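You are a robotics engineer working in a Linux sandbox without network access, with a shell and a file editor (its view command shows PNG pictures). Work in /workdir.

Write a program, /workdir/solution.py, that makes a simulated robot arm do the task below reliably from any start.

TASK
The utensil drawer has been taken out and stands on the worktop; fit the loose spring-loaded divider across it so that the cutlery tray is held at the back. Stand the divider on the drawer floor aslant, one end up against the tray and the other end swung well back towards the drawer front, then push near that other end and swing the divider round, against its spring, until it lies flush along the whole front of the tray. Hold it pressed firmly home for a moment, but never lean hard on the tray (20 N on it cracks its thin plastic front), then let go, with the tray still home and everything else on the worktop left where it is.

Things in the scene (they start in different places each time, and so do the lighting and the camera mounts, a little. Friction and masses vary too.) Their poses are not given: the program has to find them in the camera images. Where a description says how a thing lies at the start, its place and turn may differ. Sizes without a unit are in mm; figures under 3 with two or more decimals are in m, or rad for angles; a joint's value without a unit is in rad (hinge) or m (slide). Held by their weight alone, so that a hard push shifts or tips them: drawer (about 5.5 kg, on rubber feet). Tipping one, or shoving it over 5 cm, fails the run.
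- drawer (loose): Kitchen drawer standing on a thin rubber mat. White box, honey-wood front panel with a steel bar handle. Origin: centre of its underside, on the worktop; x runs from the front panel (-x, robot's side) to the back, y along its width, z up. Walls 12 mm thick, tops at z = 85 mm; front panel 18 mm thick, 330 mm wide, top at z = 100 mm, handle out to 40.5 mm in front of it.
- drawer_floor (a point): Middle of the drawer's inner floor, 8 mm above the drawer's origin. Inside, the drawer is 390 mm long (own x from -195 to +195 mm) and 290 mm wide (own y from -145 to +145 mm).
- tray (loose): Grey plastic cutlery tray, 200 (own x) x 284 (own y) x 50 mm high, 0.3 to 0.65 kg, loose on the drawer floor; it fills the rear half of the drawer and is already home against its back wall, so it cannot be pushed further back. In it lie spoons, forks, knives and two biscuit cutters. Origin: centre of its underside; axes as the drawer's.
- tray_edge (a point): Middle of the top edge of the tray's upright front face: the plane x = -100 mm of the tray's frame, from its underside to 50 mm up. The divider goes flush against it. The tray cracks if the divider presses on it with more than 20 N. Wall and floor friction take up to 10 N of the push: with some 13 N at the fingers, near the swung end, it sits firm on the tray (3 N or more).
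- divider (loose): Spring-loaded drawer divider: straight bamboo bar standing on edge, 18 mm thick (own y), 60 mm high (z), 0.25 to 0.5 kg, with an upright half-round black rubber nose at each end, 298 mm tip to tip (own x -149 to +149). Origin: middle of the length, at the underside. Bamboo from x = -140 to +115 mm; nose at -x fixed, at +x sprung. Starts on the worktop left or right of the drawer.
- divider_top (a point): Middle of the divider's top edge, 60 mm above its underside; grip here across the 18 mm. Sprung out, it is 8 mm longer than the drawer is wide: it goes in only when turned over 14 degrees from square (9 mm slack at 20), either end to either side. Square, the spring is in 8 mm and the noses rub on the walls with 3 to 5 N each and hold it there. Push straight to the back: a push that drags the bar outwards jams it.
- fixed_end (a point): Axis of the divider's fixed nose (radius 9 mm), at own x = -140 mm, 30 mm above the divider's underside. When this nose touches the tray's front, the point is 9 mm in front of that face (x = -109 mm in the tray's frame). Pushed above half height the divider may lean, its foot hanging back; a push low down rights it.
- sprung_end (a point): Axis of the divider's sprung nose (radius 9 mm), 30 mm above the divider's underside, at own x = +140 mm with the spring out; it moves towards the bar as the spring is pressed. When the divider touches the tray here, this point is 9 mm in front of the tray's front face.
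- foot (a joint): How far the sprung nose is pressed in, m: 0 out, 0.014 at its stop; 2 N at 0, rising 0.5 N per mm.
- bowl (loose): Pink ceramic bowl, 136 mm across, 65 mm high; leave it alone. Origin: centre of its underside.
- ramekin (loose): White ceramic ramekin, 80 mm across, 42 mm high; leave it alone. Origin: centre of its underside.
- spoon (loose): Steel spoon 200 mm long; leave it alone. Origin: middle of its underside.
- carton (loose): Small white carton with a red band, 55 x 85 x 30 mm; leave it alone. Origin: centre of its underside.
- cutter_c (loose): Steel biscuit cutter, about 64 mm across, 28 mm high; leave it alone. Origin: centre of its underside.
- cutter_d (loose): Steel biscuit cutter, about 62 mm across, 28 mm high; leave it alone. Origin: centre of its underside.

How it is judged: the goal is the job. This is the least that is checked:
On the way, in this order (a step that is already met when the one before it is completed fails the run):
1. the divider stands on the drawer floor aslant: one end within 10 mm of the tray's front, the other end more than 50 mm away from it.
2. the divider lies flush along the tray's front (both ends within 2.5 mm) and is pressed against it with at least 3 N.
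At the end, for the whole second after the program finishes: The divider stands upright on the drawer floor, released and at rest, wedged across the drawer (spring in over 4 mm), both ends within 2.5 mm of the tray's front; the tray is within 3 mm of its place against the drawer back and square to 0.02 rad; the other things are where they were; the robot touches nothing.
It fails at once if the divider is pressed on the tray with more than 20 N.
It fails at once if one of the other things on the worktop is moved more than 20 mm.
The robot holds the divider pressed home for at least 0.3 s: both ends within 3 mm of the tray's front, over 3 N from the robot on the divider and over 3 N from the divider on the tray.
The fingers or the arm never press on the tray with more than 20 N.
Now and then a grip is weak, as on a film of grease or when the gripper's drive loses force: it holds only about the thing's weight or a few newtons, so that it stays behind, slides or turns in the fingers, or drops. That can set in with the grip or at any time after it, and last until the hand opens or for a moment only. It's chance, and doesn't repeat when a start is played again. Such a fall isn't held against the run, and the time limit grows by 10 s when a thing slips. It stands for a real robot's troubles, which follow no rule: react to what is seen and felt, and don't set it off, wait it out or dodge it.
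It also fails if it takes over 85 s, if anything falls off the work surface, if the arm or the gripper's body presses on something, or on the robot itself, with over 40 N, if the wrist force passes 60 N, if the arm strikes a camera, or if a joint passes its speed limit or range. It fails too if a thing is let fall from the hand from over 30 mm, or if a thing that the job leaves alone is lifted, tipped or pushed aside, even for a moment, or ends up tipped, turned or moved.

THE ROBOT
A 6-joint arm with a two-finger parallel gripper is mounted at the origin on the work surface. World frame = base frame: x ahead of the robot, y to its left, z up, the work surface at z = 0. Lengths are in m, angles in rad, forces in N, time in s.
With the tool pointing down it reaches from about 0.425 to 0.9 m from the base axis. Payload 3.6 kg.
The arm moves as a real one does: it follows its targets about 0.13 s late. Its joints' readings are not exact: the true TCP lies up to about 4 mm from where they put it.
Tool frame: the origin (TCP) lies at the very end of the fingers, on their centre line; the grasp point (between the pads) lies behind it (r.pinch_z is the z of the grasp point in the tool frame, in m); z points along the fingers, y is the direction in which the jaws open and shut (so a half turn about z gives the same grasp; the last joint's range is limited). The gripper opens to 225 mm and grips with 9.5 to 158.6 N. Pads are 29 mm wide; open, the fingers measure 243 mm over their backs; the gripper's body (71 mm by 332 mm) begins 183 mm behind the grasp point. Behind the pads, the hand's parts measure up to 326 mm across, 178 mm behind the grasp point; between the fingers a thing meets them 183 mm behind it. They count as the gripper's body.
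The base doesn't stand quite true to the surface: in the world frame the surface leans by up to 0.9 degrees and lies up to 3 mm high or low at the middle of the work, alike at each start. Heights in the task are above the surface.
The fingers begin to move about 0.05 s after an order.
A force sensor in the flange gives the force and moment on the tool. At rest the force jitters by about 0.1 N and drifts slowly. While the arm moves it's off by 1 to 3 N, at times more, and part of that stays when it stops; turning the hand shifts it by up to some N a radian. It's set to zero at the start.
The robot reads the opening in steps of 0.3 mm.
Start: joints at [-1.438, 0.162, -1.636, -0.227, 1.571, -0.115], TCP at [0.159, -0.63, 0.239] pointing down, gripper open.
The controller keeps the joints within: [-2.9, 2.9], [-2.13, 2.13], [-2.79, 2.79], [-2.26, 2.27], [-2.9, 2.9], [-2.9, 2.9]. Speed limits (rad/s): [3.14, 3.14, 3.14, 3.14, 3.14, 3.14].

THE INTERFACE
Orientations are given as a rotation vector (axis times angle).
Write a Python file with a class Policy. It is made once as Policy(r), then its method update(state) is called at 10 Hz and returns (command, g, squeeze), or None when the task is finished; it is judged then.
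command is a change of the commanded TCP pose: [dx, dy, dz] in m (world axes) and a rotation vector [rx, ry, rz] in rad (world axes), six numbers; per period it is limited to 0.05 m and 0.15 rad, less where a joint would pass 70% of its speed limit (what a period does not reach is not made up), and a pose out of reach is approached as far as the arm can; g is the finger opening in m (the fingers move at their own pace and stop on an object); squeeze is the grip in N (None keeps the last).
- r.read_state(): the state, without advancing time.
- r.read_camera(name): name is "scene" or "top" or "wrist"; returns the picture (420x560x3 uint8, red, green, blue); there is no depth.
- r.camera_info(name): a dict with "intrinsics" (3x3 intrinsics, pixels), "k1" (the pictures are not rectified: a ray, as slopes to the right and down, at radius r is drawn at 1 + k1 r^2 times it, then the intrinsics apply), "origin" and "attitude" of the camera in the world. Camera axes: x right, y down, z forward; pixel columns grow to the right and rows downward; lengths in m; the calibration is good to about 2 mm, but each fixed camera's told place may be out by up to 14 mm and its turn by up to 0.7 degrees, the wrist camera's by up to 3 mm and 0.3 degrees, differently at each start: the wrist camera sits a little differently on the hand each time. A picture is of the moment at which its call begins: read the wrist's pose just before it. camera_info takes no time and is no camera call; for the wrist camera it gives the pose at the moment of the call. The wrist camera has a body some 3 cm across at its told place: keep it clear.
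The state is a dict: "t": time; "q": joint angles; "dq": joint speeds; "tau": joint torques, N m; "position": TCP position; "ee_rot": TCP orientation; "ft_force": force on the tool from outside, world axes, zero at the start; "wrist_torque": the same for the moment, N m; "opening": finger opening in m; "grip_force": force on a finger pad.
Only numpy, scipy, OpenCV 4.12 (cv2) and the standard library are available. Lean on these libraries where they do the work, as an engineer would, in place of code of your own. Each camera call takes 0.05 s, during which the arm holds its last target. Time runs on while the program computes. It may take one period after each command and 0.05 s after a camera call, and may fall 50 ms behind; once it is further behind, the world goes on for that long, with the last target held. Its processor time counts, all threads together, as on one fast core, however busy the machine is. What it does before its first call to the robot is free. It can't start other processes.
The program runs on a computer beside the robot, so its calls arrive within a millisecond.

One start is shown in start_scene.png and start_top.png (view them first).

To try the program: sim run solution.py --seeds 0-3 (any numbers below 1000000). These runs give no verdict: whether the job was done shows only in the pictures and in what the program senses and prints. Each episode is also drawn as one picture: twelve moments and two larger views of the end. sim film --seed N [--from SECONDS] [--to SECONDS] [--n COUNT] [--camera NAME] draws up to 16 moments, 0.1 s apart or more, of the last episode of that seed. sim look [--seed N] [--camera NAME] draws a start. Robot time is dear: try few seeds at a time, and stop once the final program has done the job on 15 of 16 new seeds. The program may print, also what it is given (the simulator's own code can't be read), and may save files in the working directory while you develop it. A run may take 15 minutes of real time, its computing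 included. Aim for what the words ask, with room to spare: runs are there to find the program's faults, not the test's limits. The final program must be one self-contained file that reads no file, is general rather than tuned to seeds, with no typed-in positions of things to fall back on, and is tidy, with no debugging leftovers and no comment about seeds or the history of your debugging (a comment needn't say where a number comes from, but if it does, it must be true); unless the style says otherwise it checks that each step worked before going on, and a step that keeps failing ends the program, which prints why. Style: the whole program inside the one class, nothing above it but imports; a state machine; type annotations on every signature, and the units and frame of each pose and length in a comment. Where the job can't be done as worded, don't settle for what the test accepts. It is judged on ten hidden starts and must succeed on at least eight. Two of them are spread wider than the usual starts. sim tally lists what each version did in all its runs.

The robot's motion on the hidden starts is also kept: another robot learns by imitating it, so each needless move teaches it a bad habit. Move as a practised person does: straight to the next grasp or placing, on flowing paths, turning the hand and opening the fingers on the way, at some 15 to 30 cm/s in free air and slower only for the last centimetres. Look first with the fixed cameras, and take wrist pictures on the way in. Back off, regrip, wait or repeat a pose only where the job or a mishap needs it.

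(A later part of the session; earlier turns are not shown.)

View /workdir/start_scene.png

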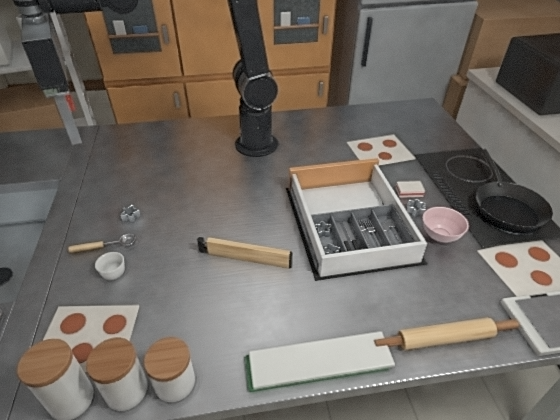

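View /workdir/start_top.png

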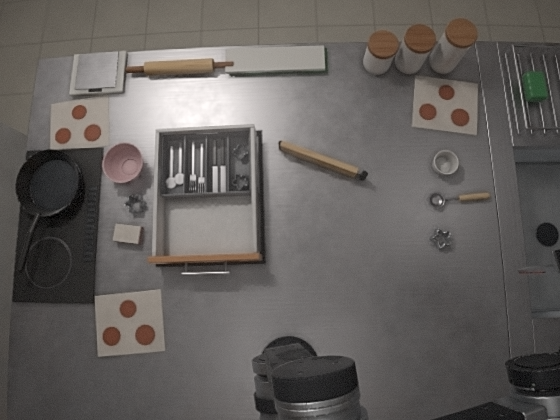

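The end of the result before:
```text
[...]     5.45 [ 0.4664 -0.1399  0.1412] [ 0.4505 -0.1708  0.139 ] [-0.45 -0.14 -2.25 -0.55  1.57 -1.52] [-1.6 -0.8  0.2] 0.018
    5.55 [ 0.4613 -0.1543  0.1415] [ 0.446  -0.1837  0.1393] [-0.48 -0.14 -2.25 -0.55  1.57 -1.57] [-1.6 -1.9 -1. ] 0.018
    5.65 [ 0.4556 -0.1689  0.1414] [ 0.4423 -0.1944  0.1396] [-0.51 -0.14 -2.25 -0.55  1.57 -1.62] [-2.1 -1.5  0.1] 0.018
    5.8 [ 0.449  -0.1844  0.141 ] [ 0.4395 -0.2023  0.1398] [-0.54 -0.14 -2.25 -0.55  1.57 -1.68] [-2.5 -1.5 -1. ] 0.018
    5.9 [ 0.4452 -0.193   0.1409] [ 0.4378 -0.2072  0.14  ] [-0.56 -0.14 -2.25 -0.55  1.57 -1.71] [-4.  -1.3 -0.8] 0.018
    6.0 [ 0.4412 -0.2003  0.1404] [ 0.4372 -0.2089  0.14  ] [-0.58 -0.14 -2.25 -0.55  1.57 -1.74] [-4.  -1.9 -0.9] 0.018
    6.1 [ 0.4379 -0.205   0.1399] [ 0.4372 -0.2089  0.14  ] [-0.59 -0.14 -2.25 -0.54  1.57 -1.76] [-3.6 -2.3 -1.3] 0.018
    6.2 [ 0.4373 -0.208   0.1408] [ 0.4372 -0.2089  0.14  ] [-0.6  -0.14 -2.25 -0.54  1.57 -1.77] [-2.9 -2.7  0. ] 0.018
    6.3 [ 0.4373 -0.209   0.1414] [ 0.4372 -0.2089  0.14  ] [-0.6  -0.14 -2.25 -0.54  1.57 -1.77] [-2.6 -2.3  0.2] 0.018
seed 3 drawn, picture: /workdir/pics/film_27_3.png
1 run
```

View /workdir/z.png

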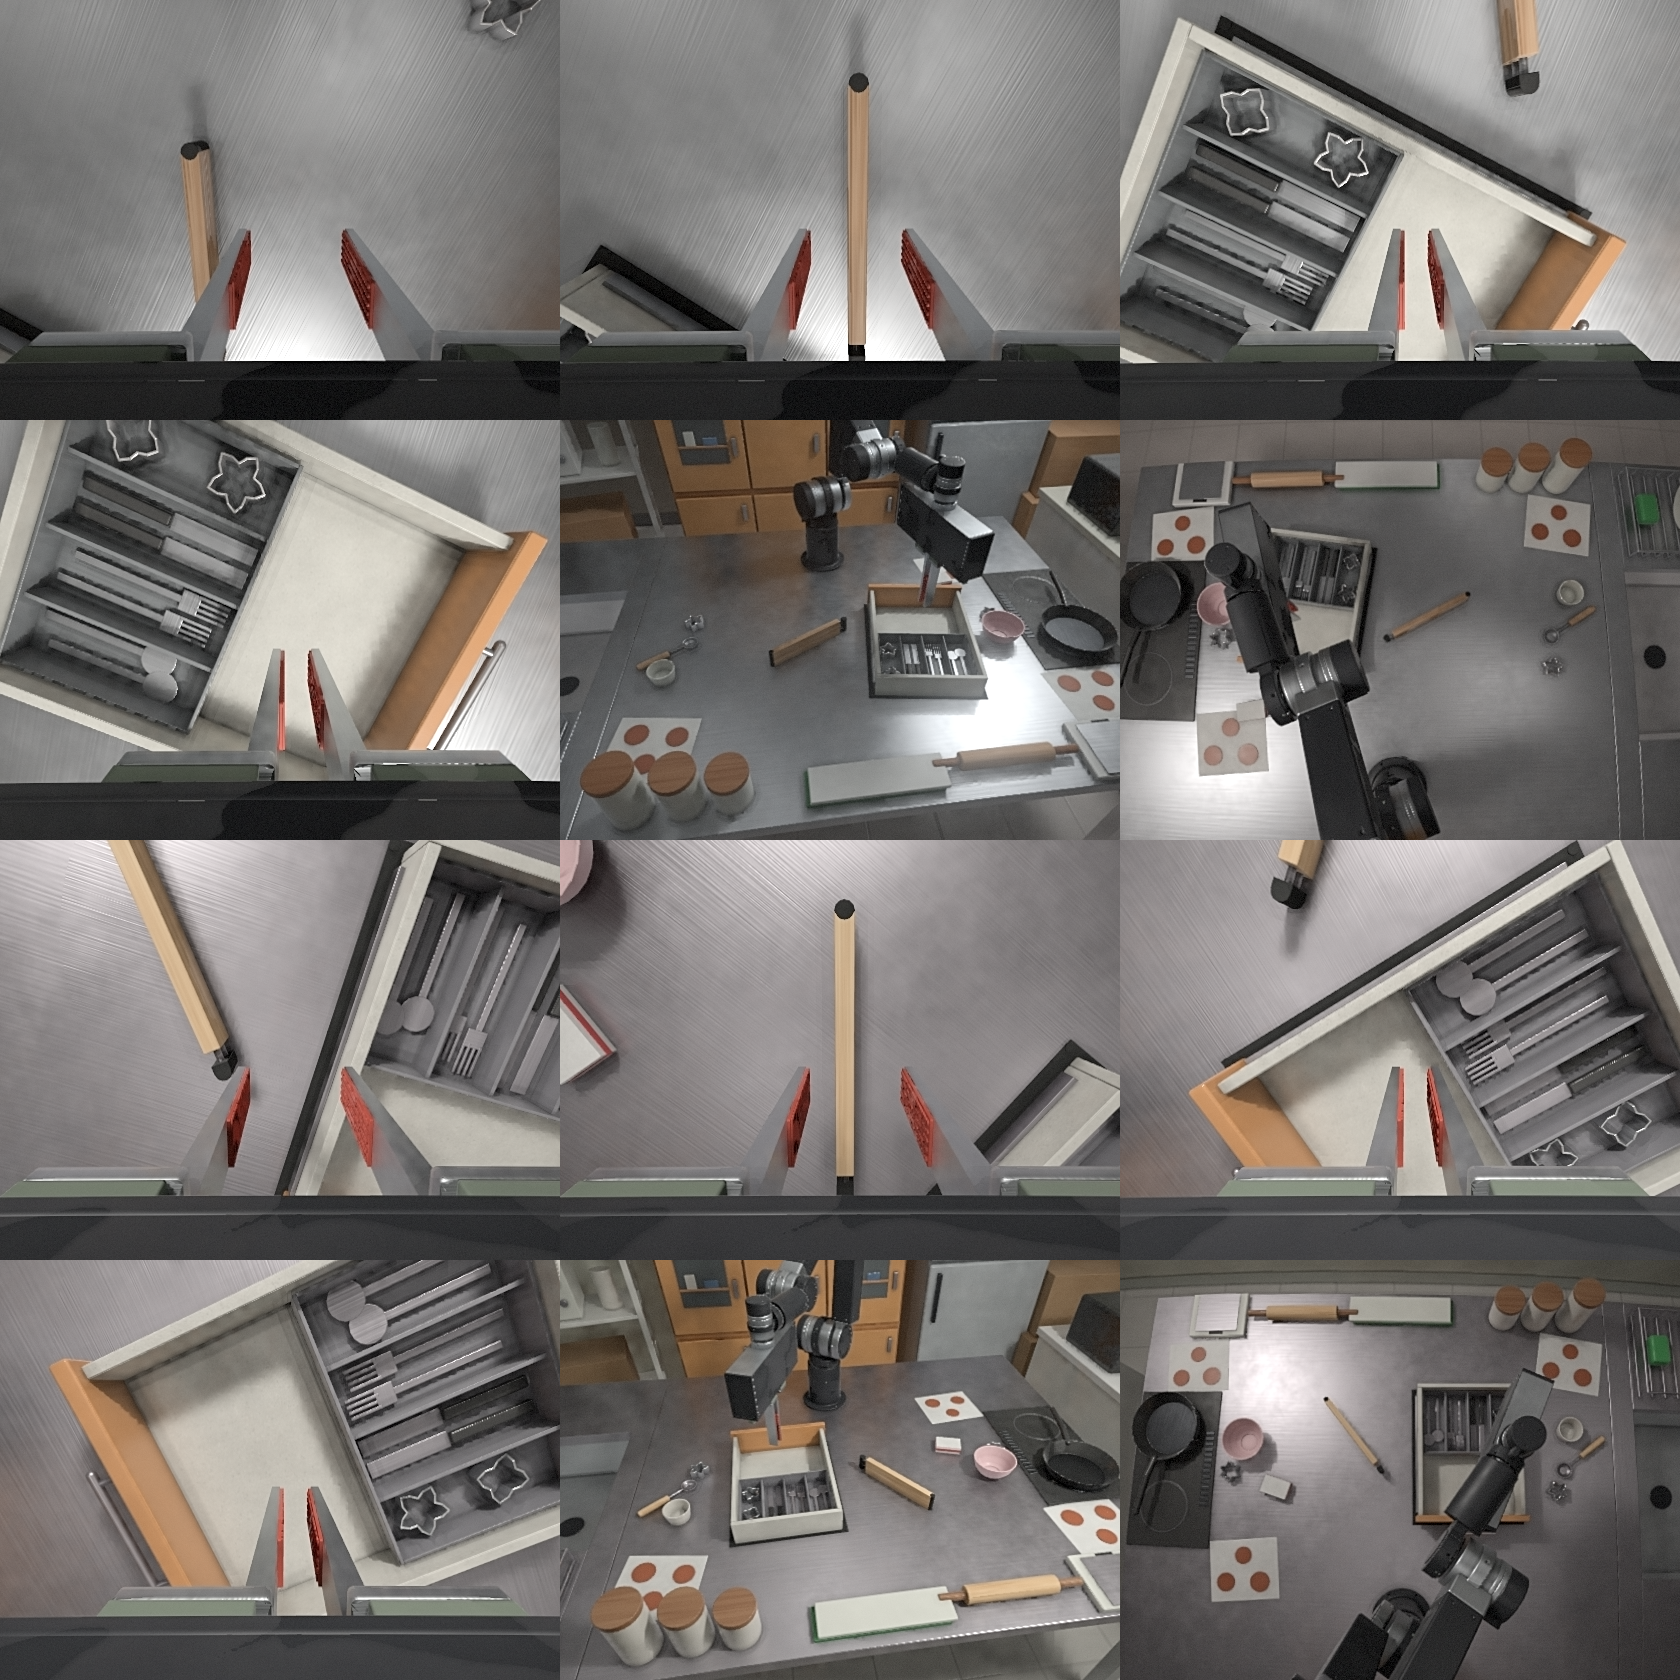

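```bash
cd /workdir; cat > k.py <<'E'
import pickle,numpy as np,cv2
from scipy.optimize import least_squares as ls
from scipy.spatial.transform import Rotation as R
np.set_printoptions(suppress=True,precision=4)
F=[x for s in (0,3) for x in pickle.load(open(f'data/f{s}.pkl','rb'))]
q=np.array([x[1]['q'] for x in F]);p=np.array([x[1]['position'] for x in F])
def fk(a,q):
    r=a[0]*np.sin(q[:,1])+a[1]*np.sin(q[:,1]-q[:,2])+a[2];z=a[3]+a[0]*np.cos(q[:,1])+a[1]*np.cos(q[:,1]-q[:,2])
    return np.c_[r*np.cos(q[:,0])-a[4]*np.sin(q[:,0]),r*np.sin(q[:,0])+a[4]*np.cos(q[:,0]),z]
o=ls(lambda a:(fk(a,q)-p).ravel(),[.5,.5,.1,0,0]);print(o.x,abs(o.fun).max())
for r in (.3,.35,.4,.425,.5):
  for z in (.02,.15,.3): print(r,z,ls(lambda q:fk(o.x,q[None])[0]-[r,0,z],[0,0,-2]).x)
for x in F: 
    M=R.from_rotvec(x[1]['ee_rot']).as_matrix();print(np.arctan2(M[1,0],M[0,0])-x[1]['q'][0]+x[1]['q'][5],end=' ')
cv2.imwrite('z.png',np.hstack([cv2.resize(F[15][3][210:370,220:380,::-1],None,fx=5,fy=5,interpolation=cv2.INTER_CUBIC),cv2.resize(F[6][3][10:170,220:380,::-1],None,fx=5,fy=5,interpolation=cv2.INTER_CUBIC)]))
E
python3 k.py
```

View /workdir/z.png

```text
[ 0.4235  0.3424  0.2434 -0.1025  0.0748] 0.0024619847968656017
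0.3 0.02 [-0.252  -0.4092 -2.8695]
0.3 0.15 [-0.252  -0.7568 -2.4899]
0.3 0.3 [-0.252  -0.7342 -2.0445]
0.35 0.02 [-0.2154 -0.1835 -2.7859]
0.35 0.15 [-0.2154 -0.5671 -2.4485]
0.35 0.3 [-0.2154 -0.6016 -2.0157]
0.4 0.02 [-0.1881 -0.0336 -2.6764]
0.4 0.15 [-0.1881 -0.3972 -2.3827]
0.4 0.3 [-0.1881 -0.4703 -1.9679]
0.425 0.02 [-0.1769  0.0268 -2.6165]
0.425 0.15 [-0.1769 -0.3196 -2.3422]
0.425 0.3 [-0.1769 -0.4057 -1.9372]
0.5 0.02 [-0.1502  0.1797 -2.4244]
0.5 0.15 [-0.1502 -0.1117 -2.1963]
0.5 0.3 [-0.1502 -0.2171 -1.82  ]
4.853033500062942e-08 -1.4074340409786501e-05 -8.79463588621121e-08 -8.285898078774778e-09 -1.9952118466282087e-06 2.1332728450396132e-07 6.457565371320584e-09 1.4886107901901369e-09 1.2192682419254197e-09 5.0048845734451675e-08 1.3586495608008953e-06 1.4003867534473358e-06 9.439504511377095e-09 5.342695348575788e-06 -1.7368003562001633e-06 -7.541689959200681e-07 -4.1198238753814564e-07 -2.094626905257968e-07
```

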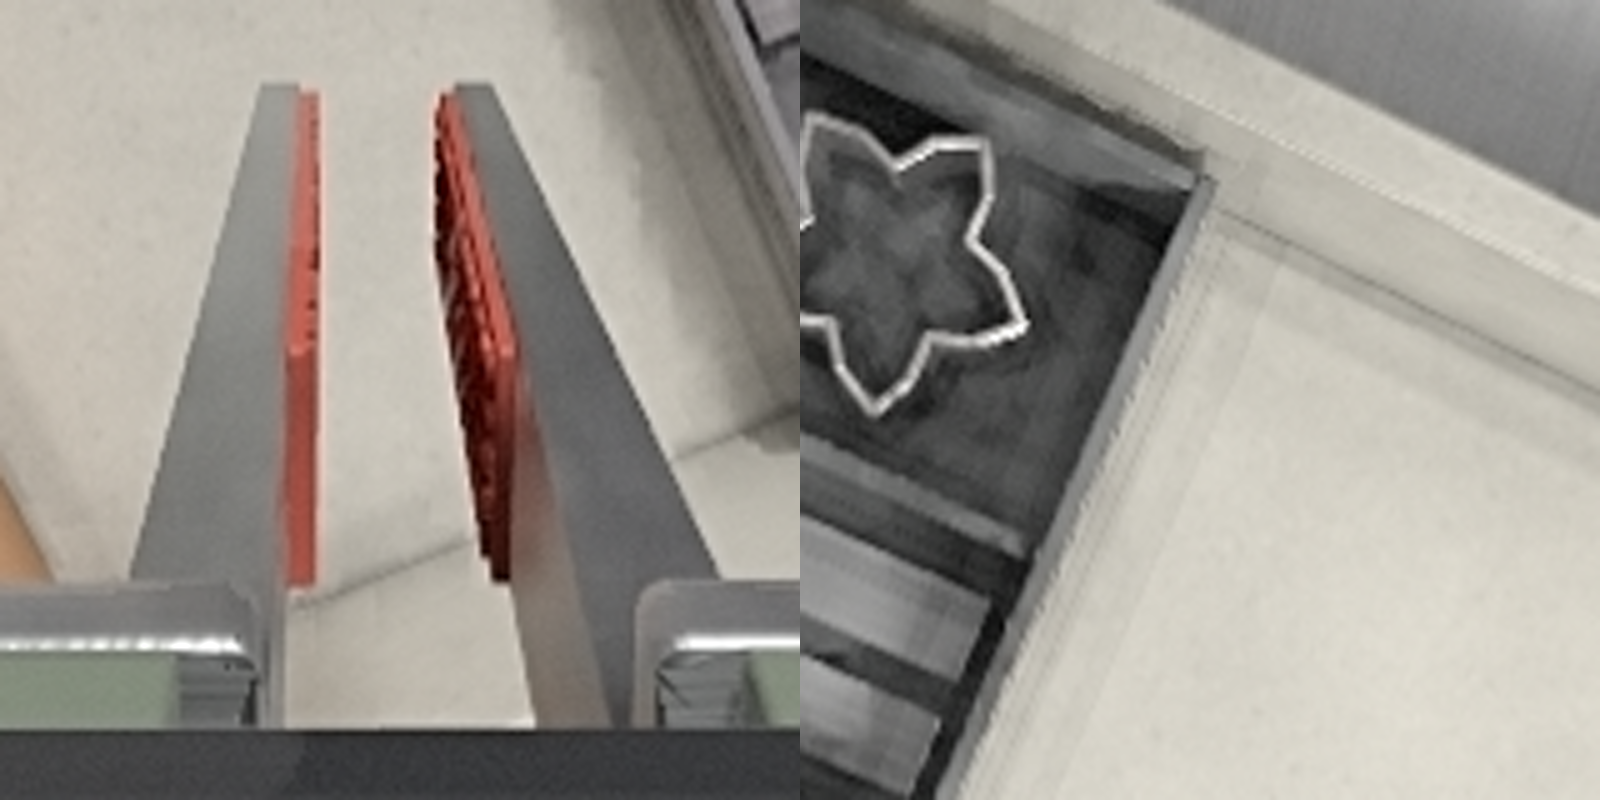

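```bash
cd /workdir; cat > solution.py <<'E'
from collections.abc import Callable, Generator, Sequence
from typing import Any

import cv2
import numpy as np
from scipy.interpolate import BSpline
from scipy.ndimage import gaussian_filter1d, maximum_filter1d
from scipy.optimize import least_squares
from scipy.spatial.transform import Rotation


class Policy:
    """Fits the sprung divider across the drawer, flush against the cutlery tray.

    A state machine: each state is a generator that yields one command per period and
    returns the name of the next state.

    Units are m, rad, N and s throughout, unless a comment says px.
    A "pose" is a 4x4 matrix from a thing's own frame to the world frame.
    A "hand" is [x, y, z, yaw, tilt]: the TCP in the world frame, the world heading of the
    tool's x axis (the camera's side), and the lean from straight down about that axis.
    """

    Command = tuple[np.ndarray, float, float]
    State = Generator[Command, None, str]
    Motion = Generator[Command, None, bool]
    View = tuple[dict, np.ndarray]  # camera info, picture with the channels WOOD and LIGHT
    WOOD, LIGHT = 0, 1

    # Drawer frame, m.
    FLOOR_Z = 0.008
    INNER_X, INNER_Y = 0.195, 0.145
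    WALL, WALL_Z = 0.012, 0.085
    PANEL_X, PANEL_Y, PANEL_Z = -0.213, 0.165, 0.100  # outer face, half width, top
    TRAY_X, TRAY_Y, TRAY_Z = -0.005, 0.142, 0.058  # front face, half width, top
    CARRY_Z = 0.135  # divider's underside on its way over the walls
    HOP_Z = 0.095  # fingertips on their way over the standing divider
    PUSH_Z = 0.021  # fingertips while pushing
    LOOK_Z = 0.150  # fingertips for a wrist picture

    # Divider frame, m.
    NOSE_X, NOSE_R = 0.140, 0.009  # the radius is also half the bar's thickness
    BAMBOO_X = (-0.140, 0.115)
    BAR_Z = 0.060
    GRIP_POINT = (-0.004, 0.0, 0.027)  # where the TCP goes

    # Tool frame, m.
    FINGER = 0.009  # thickness of a fingertip
    OPEN_WIDE, OPEN_NARROW = 0.070, 0.036

    SLANT = np.radians(22.0)  # divider's turn from square when it is stood in the drawer
    PUSH_TILT = np.radians(4.0)  # lets the tips of the tapered fingers touch first
    PIVOT_GAP = 0.002  # m, drawer x: left between the leading nose and the tray
    SQUEEZE, PRESS = 40.0, 13.5  # N
    FAST, ACCEL = 0.29, 0.6  # m/s, m/s^2
    TURN_ARM = 0.23  # m of path that one rad of turn counts for
    PERIOD = 0.1  # s
    MAX_TRIES = 3

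    def __init__(self, r: Any) -> None:
        self.r = r
        self.states: dict[str, Callable[[], Policy.State]] = {
            "survey": self.survey,
            "approach": self.approach,
            "grasp": self.grasp,
            "carry": self.carry,
            "stand": self.stand,
            "release": self.release,
            "swing": self.swing,
            "press": self.press,
            "inspect": self.inspect,
        }
        self.running: Policy.State | None = None
        self.now: dict = {}  # the robot's latest state
        self.tries: dict[str, int] = {}
        self.hand = np.zeros(5)  # commanded hand
        self.speed = 0.0  # commanded speed along the path, m/s
        self.opening = self.OPEN_WIDE  # commanded, m
        self.drawer = np.eye(4)  # pose
        self.divider = np.eye(4)  # pose
        self.held = np.eye(4)  # divider frame to tool frame, while gripped
        self.side = 1.0  # sign of drawer y at the end that the divider pivots on
        self.tare = np.zeros(3)  # N, world: force reading without contact

    def update(self, state: dict) -> Command | None:
        self.now = state
        if self.running is None:
            self.hand = np.r_[state["position"], self.heading(self.tool()), 0.0]
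            self.running = self.survey()
        while True:
            try:
                return next(self.running)
            except StopIteration as finished:
                if finished.value not in self.states:
                    return None
                self.running = self.states[finished.value]()

    def retry(self, state: str, why: str) -> str:
        """The state that deals with a mishap, or the end if the mishap keeps coming back."""
        self.tries[why] = self.tries.get(why, 0) + 1
        if self.tries[why] > self.MAX_TRIES:
            print(f"Giving up: {why}.")
            return "failed"
        print(f"Trying again: {why}.")
        return state

    # ------------------------------------------------------------------ states

    def survey(self) -> State:
        """Find the drawer and the divider roughly, from the top camera."""
        view = self.look("top")
        panel = self.find_strip(view, 2 * self.PANEL_Y, self.PANEL_Z)
        bamboo = self.find_strip(view, np.ptp(self.BAMBOO_X), self.BAR_Z)
        if panel is None or bamboo is None:
            yield self.step(self.hand)
            return self.retry("survey", "the drawer and the divider are not both in sight")
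        # The drawer runs from its panel away from the robot.
        yaw = self.heading(panel) % np.pi - np.pi / 2
        self.drawer = self.pose(panel[:3, 3], yaw) @ self.pose([-self.PANEL_X - 0.005, 0, 0])
        self.drawer, _ = self.fit(view, self.drawer_edges, self.drawer, 0.02, 0.04, self.FLAT)
        self.divider = bamboo
        # The swung end goes on the side away from the base, where the arm reaches behind it.
        self.side = -np.copysign(1.0, self.drawer[:3, 1] @ self.drawer[:3, 3])
        return "approach"

    def approach(self) -> State:
        """Come in over the divider and measure it with the wrist camera."""
        self.opening = self.OPEN_WIDE
        over = self.at_height(self.grasp_hand(), self.LOOK_Z)
        yield from self.travel([self.at_height(over, self.LOOK_Z + 0.06), over], end_speed=0.12)
        rough = self.divider
        found = self.measure_divider(self.look("wrist"), rough)
        if found is None:
            return self.retry("survey", "the wrist camera does not find the divider")
        self.divider = found
        # The top camera is out by much the same at the drawer.
        self.drawer[:2, 3] += (self.apply(found, [np.mean(self.BAMBOO_X), 0, 0]) - rough[:3, 3])[:2]
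        return "grasp"

    def grasp(self) -> State:
        """Grip the divider at its middle and see how it sits in the fingers."""
        goal = self.grasp_hand()
        self.opening = self.OPEN_NARROW + 0.008
        yield from self.travel([self.at_height(goal, 0.11), self.at_height(goal, 0.07), goal])
        self.opening = 0.0
        for _ in range(12):
            yield self.step(self.hand)
            if self.gripping() and self.now["grip_force"] > 0.5:
                break
        else:
            return self.retry("failed", "the fingers did not close on the divider")
        tool = self.tool()
        self.divider, _ = self.fit(self.look("wrist"), self.divider_edges, self.divider, 0.008, 0.03, self.STANDING)
        self.held = np.linalg.inv(tool) @ self.divider
        return "carry"

    def carry(self) -> State:
        """Lift the divider over the drawer's wall, turning it to its slant on the way."""
        over = self.stand_hand(self.CARRY_Z, 0.010)
        top = over[2] + 0.015
        path = [self.at_height(self.hand, top - 0.07), self.at_height(self.hand, top), self.at_height(over, top), over]
        if not (yield from self.travel(path, end_speed=0.08, stop=lambda: not self.gripping())):
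            return self.retry("failed", "the divider slipped")
        self.drawer, seen = self.fit(self.look("wrist"), self.drawer_edges, self.drawer, 0.024, 0.04, self.STANDING)
        return "stand"

    def stand(self) -> State:
        """Lower the divider, one nose by the tray, until the floor bears it."""
        path = [self.stand_hand(self.PANEL_Z + 0.01, 0.008), self.stand_hand(self.TRAY_Z, 0.008),
                self.stand_hand(self.FLOOR_Z + 0.025, self.PIVOT_GAP),
                self.stand_hand(self.FLOOR_Z + 0.006, self.PIVOT_GAP)]
        yield from self.travel(path, speed=0.16, end_speed=0.015)
        yield self.step(self.hand - [0, 0, 0.0015, 0, 0])
        self.tare = self.now["ft_force"]
        for _ in range(12):
            yield self.step(self.hand - [0, 0, 0.0015, 0, 0])
            if self.force()[2] > 4:
                break
        self.speed = 0.0
        return "release"

    def release(self) -> State:
        """Let go, and take the fingers over the divider and down behind its swung end."""
        self.divider = self.tool() @ self.held
        self.opening = self.OPEN_NARROW
        for _ in range(2):
            yield self.step(self.hand)
        self.divider, seen = self.fit(self.look("wrist"), self.divider_edges, self.divider, 0.008, 0.03, self.STANDING)
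        goal = self.push_hand(-self.side, 0.008)
        hop = self.drawer[2, 3] + self.HOP_Z

        def shut() -> bool:
            if self.now["position"][2] > hop - 0.03:
                self.opening = 0.0
            return False
        yield from self.travel([self.at_height(self.hand, hop), self.at_height(goal, hop), goal], speed=0.22, end_speed=0.03, stop=shut, round_off=0.02)
        return "swing"

    def swing(self) -> State:
        """Push straight to the back until the divider is nearly home."""
        start = self.apply(np.linalg.inv(self.drawer), self.hand[:3])
        home_x = self.TRAY_X - 2 * self.NOSE_R - self.FINGER
        goal = np.r_[self.apply(self.drawer, [home_x - 0.005, start[1], self.PUSH_Z]),
                     self.heading(self.drawer) + self.side * np.pi / 2, self.hand[4]]
        yield self.step(self.hand)
        yield self.step(self.hand)
        self.tare = self.now["ft_force"]
        yield from self.travel([goal], speed=0.08, end_speed=0.01, stop=lambda: -self.force()[0] > 15)
        return "press"

    def press(self) -> State:
        """Build up the push to PRESS and hold it for a moment."""
        firm = 0
        for _ in range(50):
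            push = -self.force()[0]
            firm = firm + 1 if push > self.PRESS - 2 else 0
            if firm > 7:
                break
            advance = np.clip(0.0001 * (self.PRESS - push), -0.001, 0.001)
            yield self.step(self.hand + np.r_[advance * self.drawer[:3, 0], 0, 0])
        return "inspect"

    def inspect(self) -> State:
        """Draw the hand off and up, and check that the divider lies flush."""
        back = self.hand - np.r_[0.015 * self.drawer[:3, 0], 0, 0]
        over = np.r_[self.apply(self.drawer, [-0.03, 0, self.LOOK_Z]), self.hand[3], 0.0]
        yield from self.travel([back, self.at_height(back, self.HOP_Z), over])
        yield self.step(self.hand)
        view = self.look("wrist")
        self.drawer, _ = self.fit(view, self.drawer_edges, self.drawer, 0.008, 0.02, self.STANDING)
        turn = np.copysign(np.pi / 2, self.divider[:3, 0] @ self.drawer[:3, 1])
        home = self.drawer @ self.pose([self.TRAY_X - self.NOSE_R, 0, self.FLOOR_Z], turn) @ self.pose([0.004, 0, 0])
        self.divider, seen = self.fit(view, self.divider_edges, home, 0.014, 0.08, self.STANDING)
        print(self.gaps())
        return "done"

    # ---------------------------------------------------------------- geometry

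    @staticmethod
    def pose(origin: Sequence[float], turn: float | np.ndarray = 0.0) -> np.ndarray:
        """4x4 transform from an origin (m) and a yaw or rotation vector (rad) in the parent frame."""
        matrix = np.eye(4)
        matrix[:3, :3] = Rotation.from_rotvec(turn if np.ndim(turn) else [0, 0, turn]).as_matrix()
        matrix[:3, 3] = origin
        return matrix

    @staticmethod
    def apply(pose: np.ndarray, points: Sequence) -> np.ndarray:
        """Points (m) taken from a transform's own frame to its parent frame."""
        return np.asarray(points) @ pose[:3, :3].T + pose[:3, 3]

    @staticmethod
    def heading(pose: np.ndarray) -> float:
        """Direction (rad) of a transform's x axis about its parent's z axis."""
        return float(np.arctan2(pose[1, 0], pose[0, 0]))

    @staticmethod
    def at_height(hand: np.ndarray, z: float) -> np.ndarray:
        """The same hand at world height z (m)."""
        return np.r_[hand[:2], z, hand[3:]]

    def tool(self) -> np.ndarray:
        """Measured pose of the tool."""
        return self.pose(self.now["position"], self.now["ee_rot"])

    def stand_yaw(self) -> float:
        """World heading (rad) from the swung end to the pivot end of the slanted divider."""
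        return self.heading(self.drawer) + self.side * (np.pi / 2 - self.SLANT)

    def grasp_hand(self) -> np.ndarray:
        """Hand that grips the divider, the way round that needs least turning in all."""
        point = self.apply(self.divider, self.GRIP_POINT)  # world
        yaws = self.heading(self.divider) + np.pi * np.arange(-2, 3)
        yaws = yaws[abs(yaws - np.arctan2(point[1], point[0])) < 2.3]  # last joint's range
        near = yaws[abs(yaws - self.hand[3]) < 0.3]
        if len(near) and np.linalg.norm(point[:2] - self.hand[:2]) < 0.1:
            return np.r_[point, near[0], 0.0]
        cost = 0.5 * abs(yaws - self.hand[3]) + abs(yaws - self.stand_yaw())
        return np.r_[point, yaws[np.argmin(cost)], 0.0]

    def stand_hand(self, z: float, gap: float) -> np.ndarray:
        """Hand that holds the divider aslant, its underside at z and its leading nose
        gap short of the tray (m, drawer frame)."""
        x = self.TRAY_X - gap - self.NOSE_R - self.NOSE_X * np.sin(self.SLANT)
        yaw = self.stand_yaw() + np.arctan(self.held[1, 0] / self.held[0, 0])
        offset = self.attitude(yaw, 0.0).apply(self.held[:3, 3])  # world, TCP to divider
        return np.r_[self.apply(self.drawer, [x, 0, z]) - offset, yaw, 0.0]

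    def push_hand(self, end: float, clearance: float) -> np.ndarray:
        """Hand with the shut fingers clearance (m) in front of the divider, low down and
        near the end whose drawer y has the sign of end."""
        bar = np.linalg.inv(self.drawer) @ self.divider  # divider frame to drawer frame
        along = self.BAMBOO_X[1] - 0.012 if bar[1, 0] * end > 0 else self.BAMBOO_X[0] + 0.028
        across = -np.copysign(self.NOSE_R + clearance + self.FINGER, bar[0, 1])
        x, y, _ = self.apply(bar, [along, across, 0])
        yaw = self.heading(self.drawer) + self.side * np.pi / 2 - np.arctan(bar[0, 0] / bar[1, 0])
        return np.r_[self.apply(self.drawer, [x, y, self.PUSH_Z]), yaw, -self.side * self.PUSH_TILT]

    def gaps(self) -> np.ndarray:
        """Distance (m, drawer x) from the tray's front to the pivot nose and to the swung nose."""
        noses = [[x, 0, self.BAR_Z] for x in (-self.NOSE_X, self.NOSE_X)]  # divider frame
        noses = self.apply(np.linalg.inv(self.drawer) @ self.divider, noses)
        return self.TRAY_X - self.NOSE_R - noses[np.argsort(-self.side * noses[:, 1]), 0]

    # -------------------------------------------------------- motion and touch

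    @staticmethod
    def attitude(yaw: float, tilt: float) -> Rotation:
        """World orientation of the tool for a hand's yaw and tilt (rad)."""
        return Rotation.from_euler("ZX", [yaw, np.pi + tilt])

    def step(self, hand: np.ndarray) -> Command:
        """The command that takes the commanded hand to this one."""
        turn = self.attitude(*hand[3:]) * self.attitude(*self.hand[3:]).inv()
        change = np.r_[hand[:3] - self.hand[:3], turn.as_rotvec()]
        self.hand = hand
        return change, self.opening, self.SQUEEZE

    def travel(self, hands: list[np.ndarray], speed: float = FAST, end_speed: float = 0.0,
               round_off: float = 0.05, stop: Callable[[], bool] | None = None) -> Motion:
        """Flow past the hands to the last, rounding each corner from round_off (m) before it.
        Speeds are in m/s. False if stop() cut the motion short."""
        scale = np.array([1, 1, 1, self.TURN_ARM, self.TURN_ARM])
        control = [self.hand]
        for a, b in zip([self.hand, *hands], hands):
            share = min(0.45, round_off / (np.linalg.norm((b - a) * scale) + 1e-9))
            control += [a + share * (b - a), b - share * (b - a)]
        control.append(hands[-1])
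        path = np.vstack([np.linspace(control[0], control[2], 30)] + [
            part for i, corner in enumerate(hands[:-1]) for part in (
                BSpline([0, 0, 0, 1, 1, 1], [control[2 * i + 2], corner, control[2 * i + 3]], 2)(np.linspace(0, 1, 30)),
                np.linspace(control[2 * i + 3], control[2 * i + 4], 30))] + [np.linspace(control[-2], control[-1], 30)])
        lengths = np.linalg.norm(np.diff(path, axis=0) * scale, axis=1) + 1e-9
        gone = np.r_[0, np.cumsum(lengths)]
        speeds = np.sqrt(np.minimum(self.speed ** 2 + 2 * self.ACCEL * gone,
                                    end_speed ** 2 + self.ACCEL * (gone[-1] - gone))).clip(max=speed)
        times = np.r_[0, np.cumsum(2 * lengths / (speeds[1:] + speeds[:-1]))]
        for t in np.linspace(0, times[-1], int(np.ceil(times[-1] / self.PERIOD)) + 1)[1:]:
            self.speed = float(np.interp(t, times, speeds))
            yield self.step(np.array([np.interp(t, times, column) for column in path.T]))
            if stop is not None and stop():
                self.speed = 0.0
                return False
        return True

    def force(self) -> np.ndarray:
        """Contact force on the tool (N, drawer axes)."""
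        return (self.now["ft_force"] - self.tare) @ self.drawer[:3, :3]

    def gripping(self) -> bool:
        """Whether the fingers stand the divider's thickness apart."""
        return abs(self.now["opening"] - 2 * self.NOSE_R) < 0.004

    # ------------------------------------------------------------------ vision

    # How far a fit may move a pose: along (m) and about (rad) the thing's own axes.
    FLAT = (0.02, 0.02, 0.0002, 0.0005, 0.0005, 0.1)
    STANDING = (0.02, 0.02, 0.002, 0.004, 0.004, 0.1)

    def look(self, camera: str) -> View:
        """Take a picture, and split it into how wood-coloured and how light each pixel is."""
        info = self.r.camera_info(camera)
        rgb = self.r.read_camera(camera).astype(np.float32)
        return info, cv2.transform(rgb, np.array([[1, 0, -1], [1 / 3, 1 / 3, 1 / 3]]))

    @staticmethod
    def project(info: dict, points: np.ndarray) -> np.ndarray:
        """Pixels of world points (m)."""
        local = Rotation.from_rotvec(info["attitude"]).inv().apply(points - info["origin"])
        lens = np.array([info["k1"], 0, 0, 0])
        return cv2.projectPoints(local, np.zeros(3), np.zeros(3), info["intrinsics"], lens)[0][:, 0]

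    @staticmethod
    def unproject(info: dict, pixels: np.ndarray, z: float) -> np.ndarray:
        """World points (m) at height z that are seen at these pixels."""
        lens = np.array([info["k1"], 0, 0, 0])
        slopes = cv2.undistortPoints(pixels[:, None].astype(float), info["intrinsics"], lens)[:, 0]
        rays = Rotation.from_rotvec(info["attitude"]).apply(np.c_[slopes, np.ones(len(slopes))])
        return info["origin"] + rays * (z - info["origin"][2]) / rays[:, 2:]

    def find_strip(self, view: View, length: float, z: float) -> np.ndarray | None:
        """Pose on the worktop (x along it) under the middle of the wooden strip within reach
        that best matches this length (m), given that its top is at world height z (m)."""
        info, picture = view
        smooth = cv2.GaussianBlur(picture, (0, 0), 0.7)
        wood = smooth[..., self.WOOD] / (smooth[..., self.LIGHT] + 20)
        wood = cv2.morphologyEx(wood, cv2.MORPH_TOPHAT, np.ones((31, 31), np.uint8))
        best, least = None, 0.035  # m, error in length
        for level in (0.13, 0.18, 0.26):
            _, labels, stats, _ = cv2.connectedComponentsWithStats((wood > level).astype(np.uint8))
            for label in np.flatnonzero((stats[:, 4] > 150) & (stats[:, 4] < 4000)):
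                left, top, width, height, _ = stats[label]
                blob = labels[top:top + height, left:left + width] == label
                hull = cv2.convexHull(cv2.findNonZero(blob.astype(np.uint8)))[:, 0] + [left, top]
                centre, size, angle = cv2.minAreaRect(self.unproject(info, hull, z)[:, :2].astype(np.float32))
                error = abs(max(size) - length - 0.008)
                if error < least and min(size) < 0.08 and np.hypot(*centre) < 0.9:
                    yaw = np.radians(angle if size[0] > size[1] else angle + 90)
                    best, least = self.pose([*centre, 0], yaw), error
        return best

    @staticmethod
    def edge(a: Sequence[float], b: Sequence[float], out: Sequence[float], channel: int,
             sign: int, count: int) -> np.ndarray:
        """Samples of the straight edge from a to b (m, the thing's frame). Each row holds a
        point, the edge's direction, the direction out across it, the channel that shows it, and
        whether that channel rises (1), falls (-1) or does either (0) on the way out."""
        points = np.linspace(a, b, 2 * count + 1)[1::2]
        return np.c_[points, np.tile(np.r_[np.subtract(b, a), out, channel, sign], (count, 1))]

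    def drawer_edges(self, eye: np.ndarray) -> np.ndarray:
        """Edge samples of the drawer and its tray, as seen from eye (m, drawer frame)."""
        x, y, rim = self.INNER_X, self.INNER_Y, self.WALL_Z
        back, outer = x + self.WALL, y + self.WALL
        tray_z = self.TRAY_Z if eye[0] > self.TRAY_X else self.FLOOR_Z
        front_z = self.PANEL_Z if eye[0] > self.PANEL_X else 0.0
        inner_z = self.FLOOR_Z if eye[0] > -x else self.PANEL_Z
        crosswise = [(self.TRAY_X, self.TRAY_Y, tray_z, self.LIGHT, -1, 40),
                     (self.PANEL_X, self.PANEL_Y, front_z, self.WOOD, 1, 24),
                     (-x, y, inner_z, self.WOOD, -1, 24),
                     (back, outer, rim, self.LIGHT, 0, 24)]
        edges = [self.edge([at, -half, z], [at, half, z], [1, 0, 0], channel, sign, count)
                 for at, half, z, channel, sign, count in crosswise]
        for s in (-1, 1):
            out, end = [0, s, 0], s * self.PANEL_Y
            edges += [
                self.edge([-x, s * outer, rim], [back, s * outer, rim], out, self.LIGHT, 0, 30),
                self.edge([-x, s * y, rim], [x, s * y, rim], out, self.LIGHT, 0, 20),
                self.edge([self.PANEL_X, end, self.PANEL_Z], [-x, end, self.PANEL_Z], out, self.WOOD, -1, 4)]
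            if eye[0] > -x and s * eye[1] < y:
                edges.append(self.edge([-x, s * y, self.FLOOR_Z], [-x, s * y, rim], out, self.WOOD, -1, 8))
        return np.vstack(edges)

    def divider_edges(self, eye: np.ndarray) -> np.ndarray:
        """Edge samples of the divider's outline, as seen from eye (m, divider frame)."""
        (fixed, cut), r, top = self.BAMBOO_X, self.NOSE_R, self.BAR_Z
        edges = [self.edge([cut, -r, top], [cut, r, top], [1, 0, 0], self.WOOD, -1, 5)]
        for s in (-1, 1):
            z = 0.0 if s * eye[1] > r else top
            edges.append(self.edge([fixed + r, s * r, z], [cut, s * r, z], [0, s, 0], self.WOOD, -1, 30))
        # From above, the fixed nose is a whole dark disc and the sprung one a half.
        for x, angles in ((-self.NOSE_X, np.arange(16) * np.pi / 8), (self.NOSE_X, np.linspace(-1.5, 1.5, 11))):
            out = np.c_[np.cos(angles), np.sin(angles), 0 * angles]
            edges.append(np.c_[[x, 0, top] + r * out, np.cross([0, 0, 1], out), out,
                               np.tile([self.LIGHT, 1], (len(out), 1))])
        return np.vstack(edges)

    def scan(self, view: View, model: Callable[[np.ndarray], np.ndarray], pose: np.ndarray,
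             reach: int) -> tuple[np.ndarray, np.ndarray]:
        """For each of a model's edge samples in the picture: the edge strength at each px
        from -reach to reach across it, and the px it moves per unit of the pose's six freedoms."""
        info, picture = view
        edges = model(self.apply(np.linalg.inv(pose), info["origin"]))
        points, tiny = edges[:, :3], 1e-5
        moves = [0, edges[:, 3:6], edges[:, 6:9], *np.eye(3), *(np.cross(axis, points) for axis in np.eye(3))]
        moved = self.apply(pose, np.vstack([points + tiny * move for move in moves]))
        pixels, *others = self.project(info, moved).reshape(len(moves), -1, 2)
        along, out, *flows = (np.array(others) - pixels) / tiny
        normal = along[:, ::-1] * [1, -1] / np.linalg.norm(along, axis=1, keepdims=True)
        normal *= np.sign(np.sum(normal * out, axis=1, keepdims=True))
        lines = pixels[:, None] + np.arange(-reach, reach + 1)[:, None] * normal[:, None]
        sideways = (normal[:, ::-1] * [1, -1])[:, None]
        values = np.mean([cv2.remap(picture, (lines + k * sideways).astype(np.float32), None, cv2.INTER_LINEAR,
                                    borderMode=cv2.BORDER_REPLICATE) for k in (-1.5, 0, 1.5)], axis=0)
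        channel, sign = edges[:, 9:10], edges[:, 10:11]
        profile = np.where(channel == self.WOOD, 2 * values[..., self.WOOD], values[..., self.LIGHT])
        slope = gaussian_filter1d(profile, 0.9, axis=1, order=1, mode="nearest")
        strength = np.where(sign == 0, abs(slope), sign * slope).clip(min=0)
        seen = np.all((pixels > 3) & (pixels < [556, 325]), axis=1)  # the hand hides the rows below
        return strength[seen], np.einsum("kni,ni->nk", flows, normal)[seen]

    def fit(self, view: View, model: Callable[[np.ndarray], np.ndarray], guess: np.ndarray,
            shift: float, turn: float, freedom: Sequence[float]) -> tuple[np.ndarray, float]:
        """Pose that lays a model's edges on the picture's, sought within shift (m) and turn (rad)
        of the guess, and the share of the edge samples that agree with it."""
        reach = 60  # px
        strength, flow = self.scan(view, model, guess, reach)
        if len(flow) < 20:
            return guess, 0.0
        votes = maximum_filter1d(strength / (strength + 6), 3, axis=1)
        shifts = np.arange(-shift, shift + 1e-6, 0.002)
        grid = np.stack(np.meshgrid(shifts, shifts, np.arange(-turn, turn + 1e-6, 0.01)), -1).reshape(-1, 3)
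        index = np.rint(grid @ flow[:, [0, 1, 5]].T).astype(int).clip(-reach, reach) + reach
        x, y, yaw = grid[np.argmax(votes[np.arange(len(flow)), index].sum(axis=1))]
        start, change = guess @ self.pose([x, y, 0], yaw), np.zeros(6)
        for reach in (6, 4):
            strength, flow = self.scan(view, model, start @ self.pose(change[:3], change[3:]), reach)
            peak = strength[:, 1:-1].argmax(axis=1) + 1
            before, at, after = (strength[np.arange(len(peak)), peak + k] for k in (-1, 0, 1))
            good = (at > 2.5) & (at > before) & (at > after)
            if good.sum() < 10:
                return guess, 0.0
            offset = peak - reach + 0.5 * (after - before) / (2 * at - before - after + 1e-6)
            flow = flow[good]
            target = offset[good] + flow @ change  # px
            change = freedom * least_squares(
                lambda p, a, b: a @ p - b, change / freedom, lambda p, a, b: a.copy(), loss="soft_l1", f_scale=0.4,
                args=(np.vstack([flow * freedom, np.eye(6)]), np.r_[target, np.zeros(6)]), max_nfev=15).x
        agree = np.sum(abs(flow @ change - target) < 1.2) / len(good)
        return start @ self.pose(change[:3], change[3:]), float(agree)

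    def measure_divider(self, view: View, bamboo: np.ndarray) -> np.ndarray | None:
        """Pose of the standing divider, given a rough pose of its bamboo, either way round."""
        centring = self.pose([-np.mean(self.BAMBOO_X), 0, 0])
        fits = [self.fit(view, self.divider_edges, bamboo @ self.pose([0, 0, 0], yaw) @ centring, 0.034, 0.06, self.STANDING)
                for yaw in (0.0, np.pi)]
        pose, agree = max(fits, key=lambda fit: fit[1])
        return pose if agree > 0.5 else None
E
cat > wrap.txt <<'E'

import pickle as _pk, time as _tm
_P=Policy
class Policy(_P):
    def __init__(s,r):
        super().__init__(r); s.L=[]; s.F=[]; s.V=[]
    def look(s,c):
        rc=s.r
        class X:
            camera_info=staticmethod(rc.camera_info)
            @staticmethod
            def read_camera(n):
                s.rgb=rc.read_camera(n); return s.rgb
        s.r=X
        v=super().look(c); s.r=rc
        s.V.append((c,s.now,v[0],s.rgb)); return v
    def fit(s,view,model,guess,*a,**k):
        t=_tm.process_time();p,q=super().fit(view,model,guess,*a,**k)
        s.F.append(dict(v=len(s.V)-1,model=getattr(model,'__name__','drawer_edges'),guess=guess,a=a,pose=p,q=q,t=s.now['t'],st=s.running.__name__,cpu=_tm.process_time()-t)); return p,q
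    def update(s,st):
        c=super().update(st)
        s.L.append((s.running.__name__,st,s.hand.copy(),s.drawer.copy(),s.tare.copy(),s.opening))
        if c is None or st['t']>80: _pk.dump((s.L,s.F,s.V),open('data/run.pkl','wb'))
        return c
E
cat > go.sh <<'E'
#!/bin/bash
cat solution.py wrap.txt $EXTRA > dev.py
for s in "$@"; do rm -f data/run.pkl; sim run dev.py --seeds $s | grep -v '^1 run' | sed 's/(forces smoothed.*limit)//'; mv data/run.pkl data/r$s.pkl; done
E
chmod +x go.sh
cat > show.py <<'E'
import sys,pickle,numpy as np,cv2
from solution import Policy,Rotation
np.set_printoptions(suppress=True,precision=1,linewidth=200,floatmode='fixed')
P=Policy(None);mode=sys.argv[1]
ims=[]
for s in sys.argv[2].split(','):
  L,F,V=pickle.load(open(f'data/r{s}.pkl','rb'))
  if mode=='log':
    for n,st,h,D,tare,o in L:
        if n in sys.argv[3:]:
            I=np.linalg.inv(D);print(n[:5],'%.2f'%st['t'],P.apply(I,st['position'])*1e3,P.apply(I,h[:3])*1e3,'F',st['ft_force']@D[:3,:3],'o%.1f g%.1f'%(st['opening']*1e3,st['grip_force']))
  else:
    for f in F:
        if sys.argv[3:] and f['st'] not in sys.argv[3:]: continue
        c,st,info,rgb=V[f['v']];p=f['pose']
        print(s,f['st'],'%.2f'%f['t'],f['model'][:6],'q%.2f cpu%.3f'%(f['q'],f['cpu']),p[:3,3]*1e3,'n',p[:2,2]*1e3,'yaw %.2f'%np.degrees(P.heading(p)),'d',(np.linalg.inv(f['guess'])@p)[:3,3]*1e3)
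        im=np.ascontiguousarray(rgb[...,::-1]);e=getattr(P,f['model'])(P.apply(np.linalg.inv(p),info['origin']))
        for u in P.project(info,P.apply(p,e[:,:3])):
            if abs(u).max()<2000: cv2.circle(im,tuple(np.rint(u*16).astype(int)),14,(0,255,0),-1,cv2.LINE_AA,4)
        cv2.putText(im,'%s %s %.1f q%.2f'%(s,f['st'],f['t'],f['q']),(5,410),0,.6,(0,255,255));ims.append(im)
if ims:
    ims=ims[:12];ims+=[ims[0]*0]*(-len(ims)%3);cv2.imwrite('z.png',np.vstack([np.hstack(ims[i:i+3]) for i in range(0,len(ims),3)]))
E
./go.sh 0; python3 show.py fit 0; python3 show.py log 0 grasp stand release swing press
```

View /workdir/z.png

```text
seed 0: stopped at 7.62 s: the force at the wrist passed 60 N (7.62 s)
  peaks : {'wrist_N': 62.69, 'joint_speed': 0.33}
seed 0 drawn, picture: /workdir/pics/film_29_0.png
mv: cannot stat 'data/run.pkl': No such file or directory
Traceback (most recent call last):
  File "/workdir/show.py", line 7, in <module>
    L,F,V=pickle.load(open(f'data/r{s}.pkl','rb'))
                      ~~~~^^^^^^^^^^^^^^^^^^^^^^^
FileNotFoundError: [Errno 2] No such file or directory: 'data/r0.pkl'
Traceback (most recent call last):
  File "/workdir/show.py", line 7, in <module>
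    L,F,V=pickle.load(open(f'data/r{s}.pkl','rb'))
                      ~~~~^^^^^^^^^^^^^^^^^^^^^^^
FileNotFoundError: [Errno 2] No such file or directory: 'data/r0.pkl'
```

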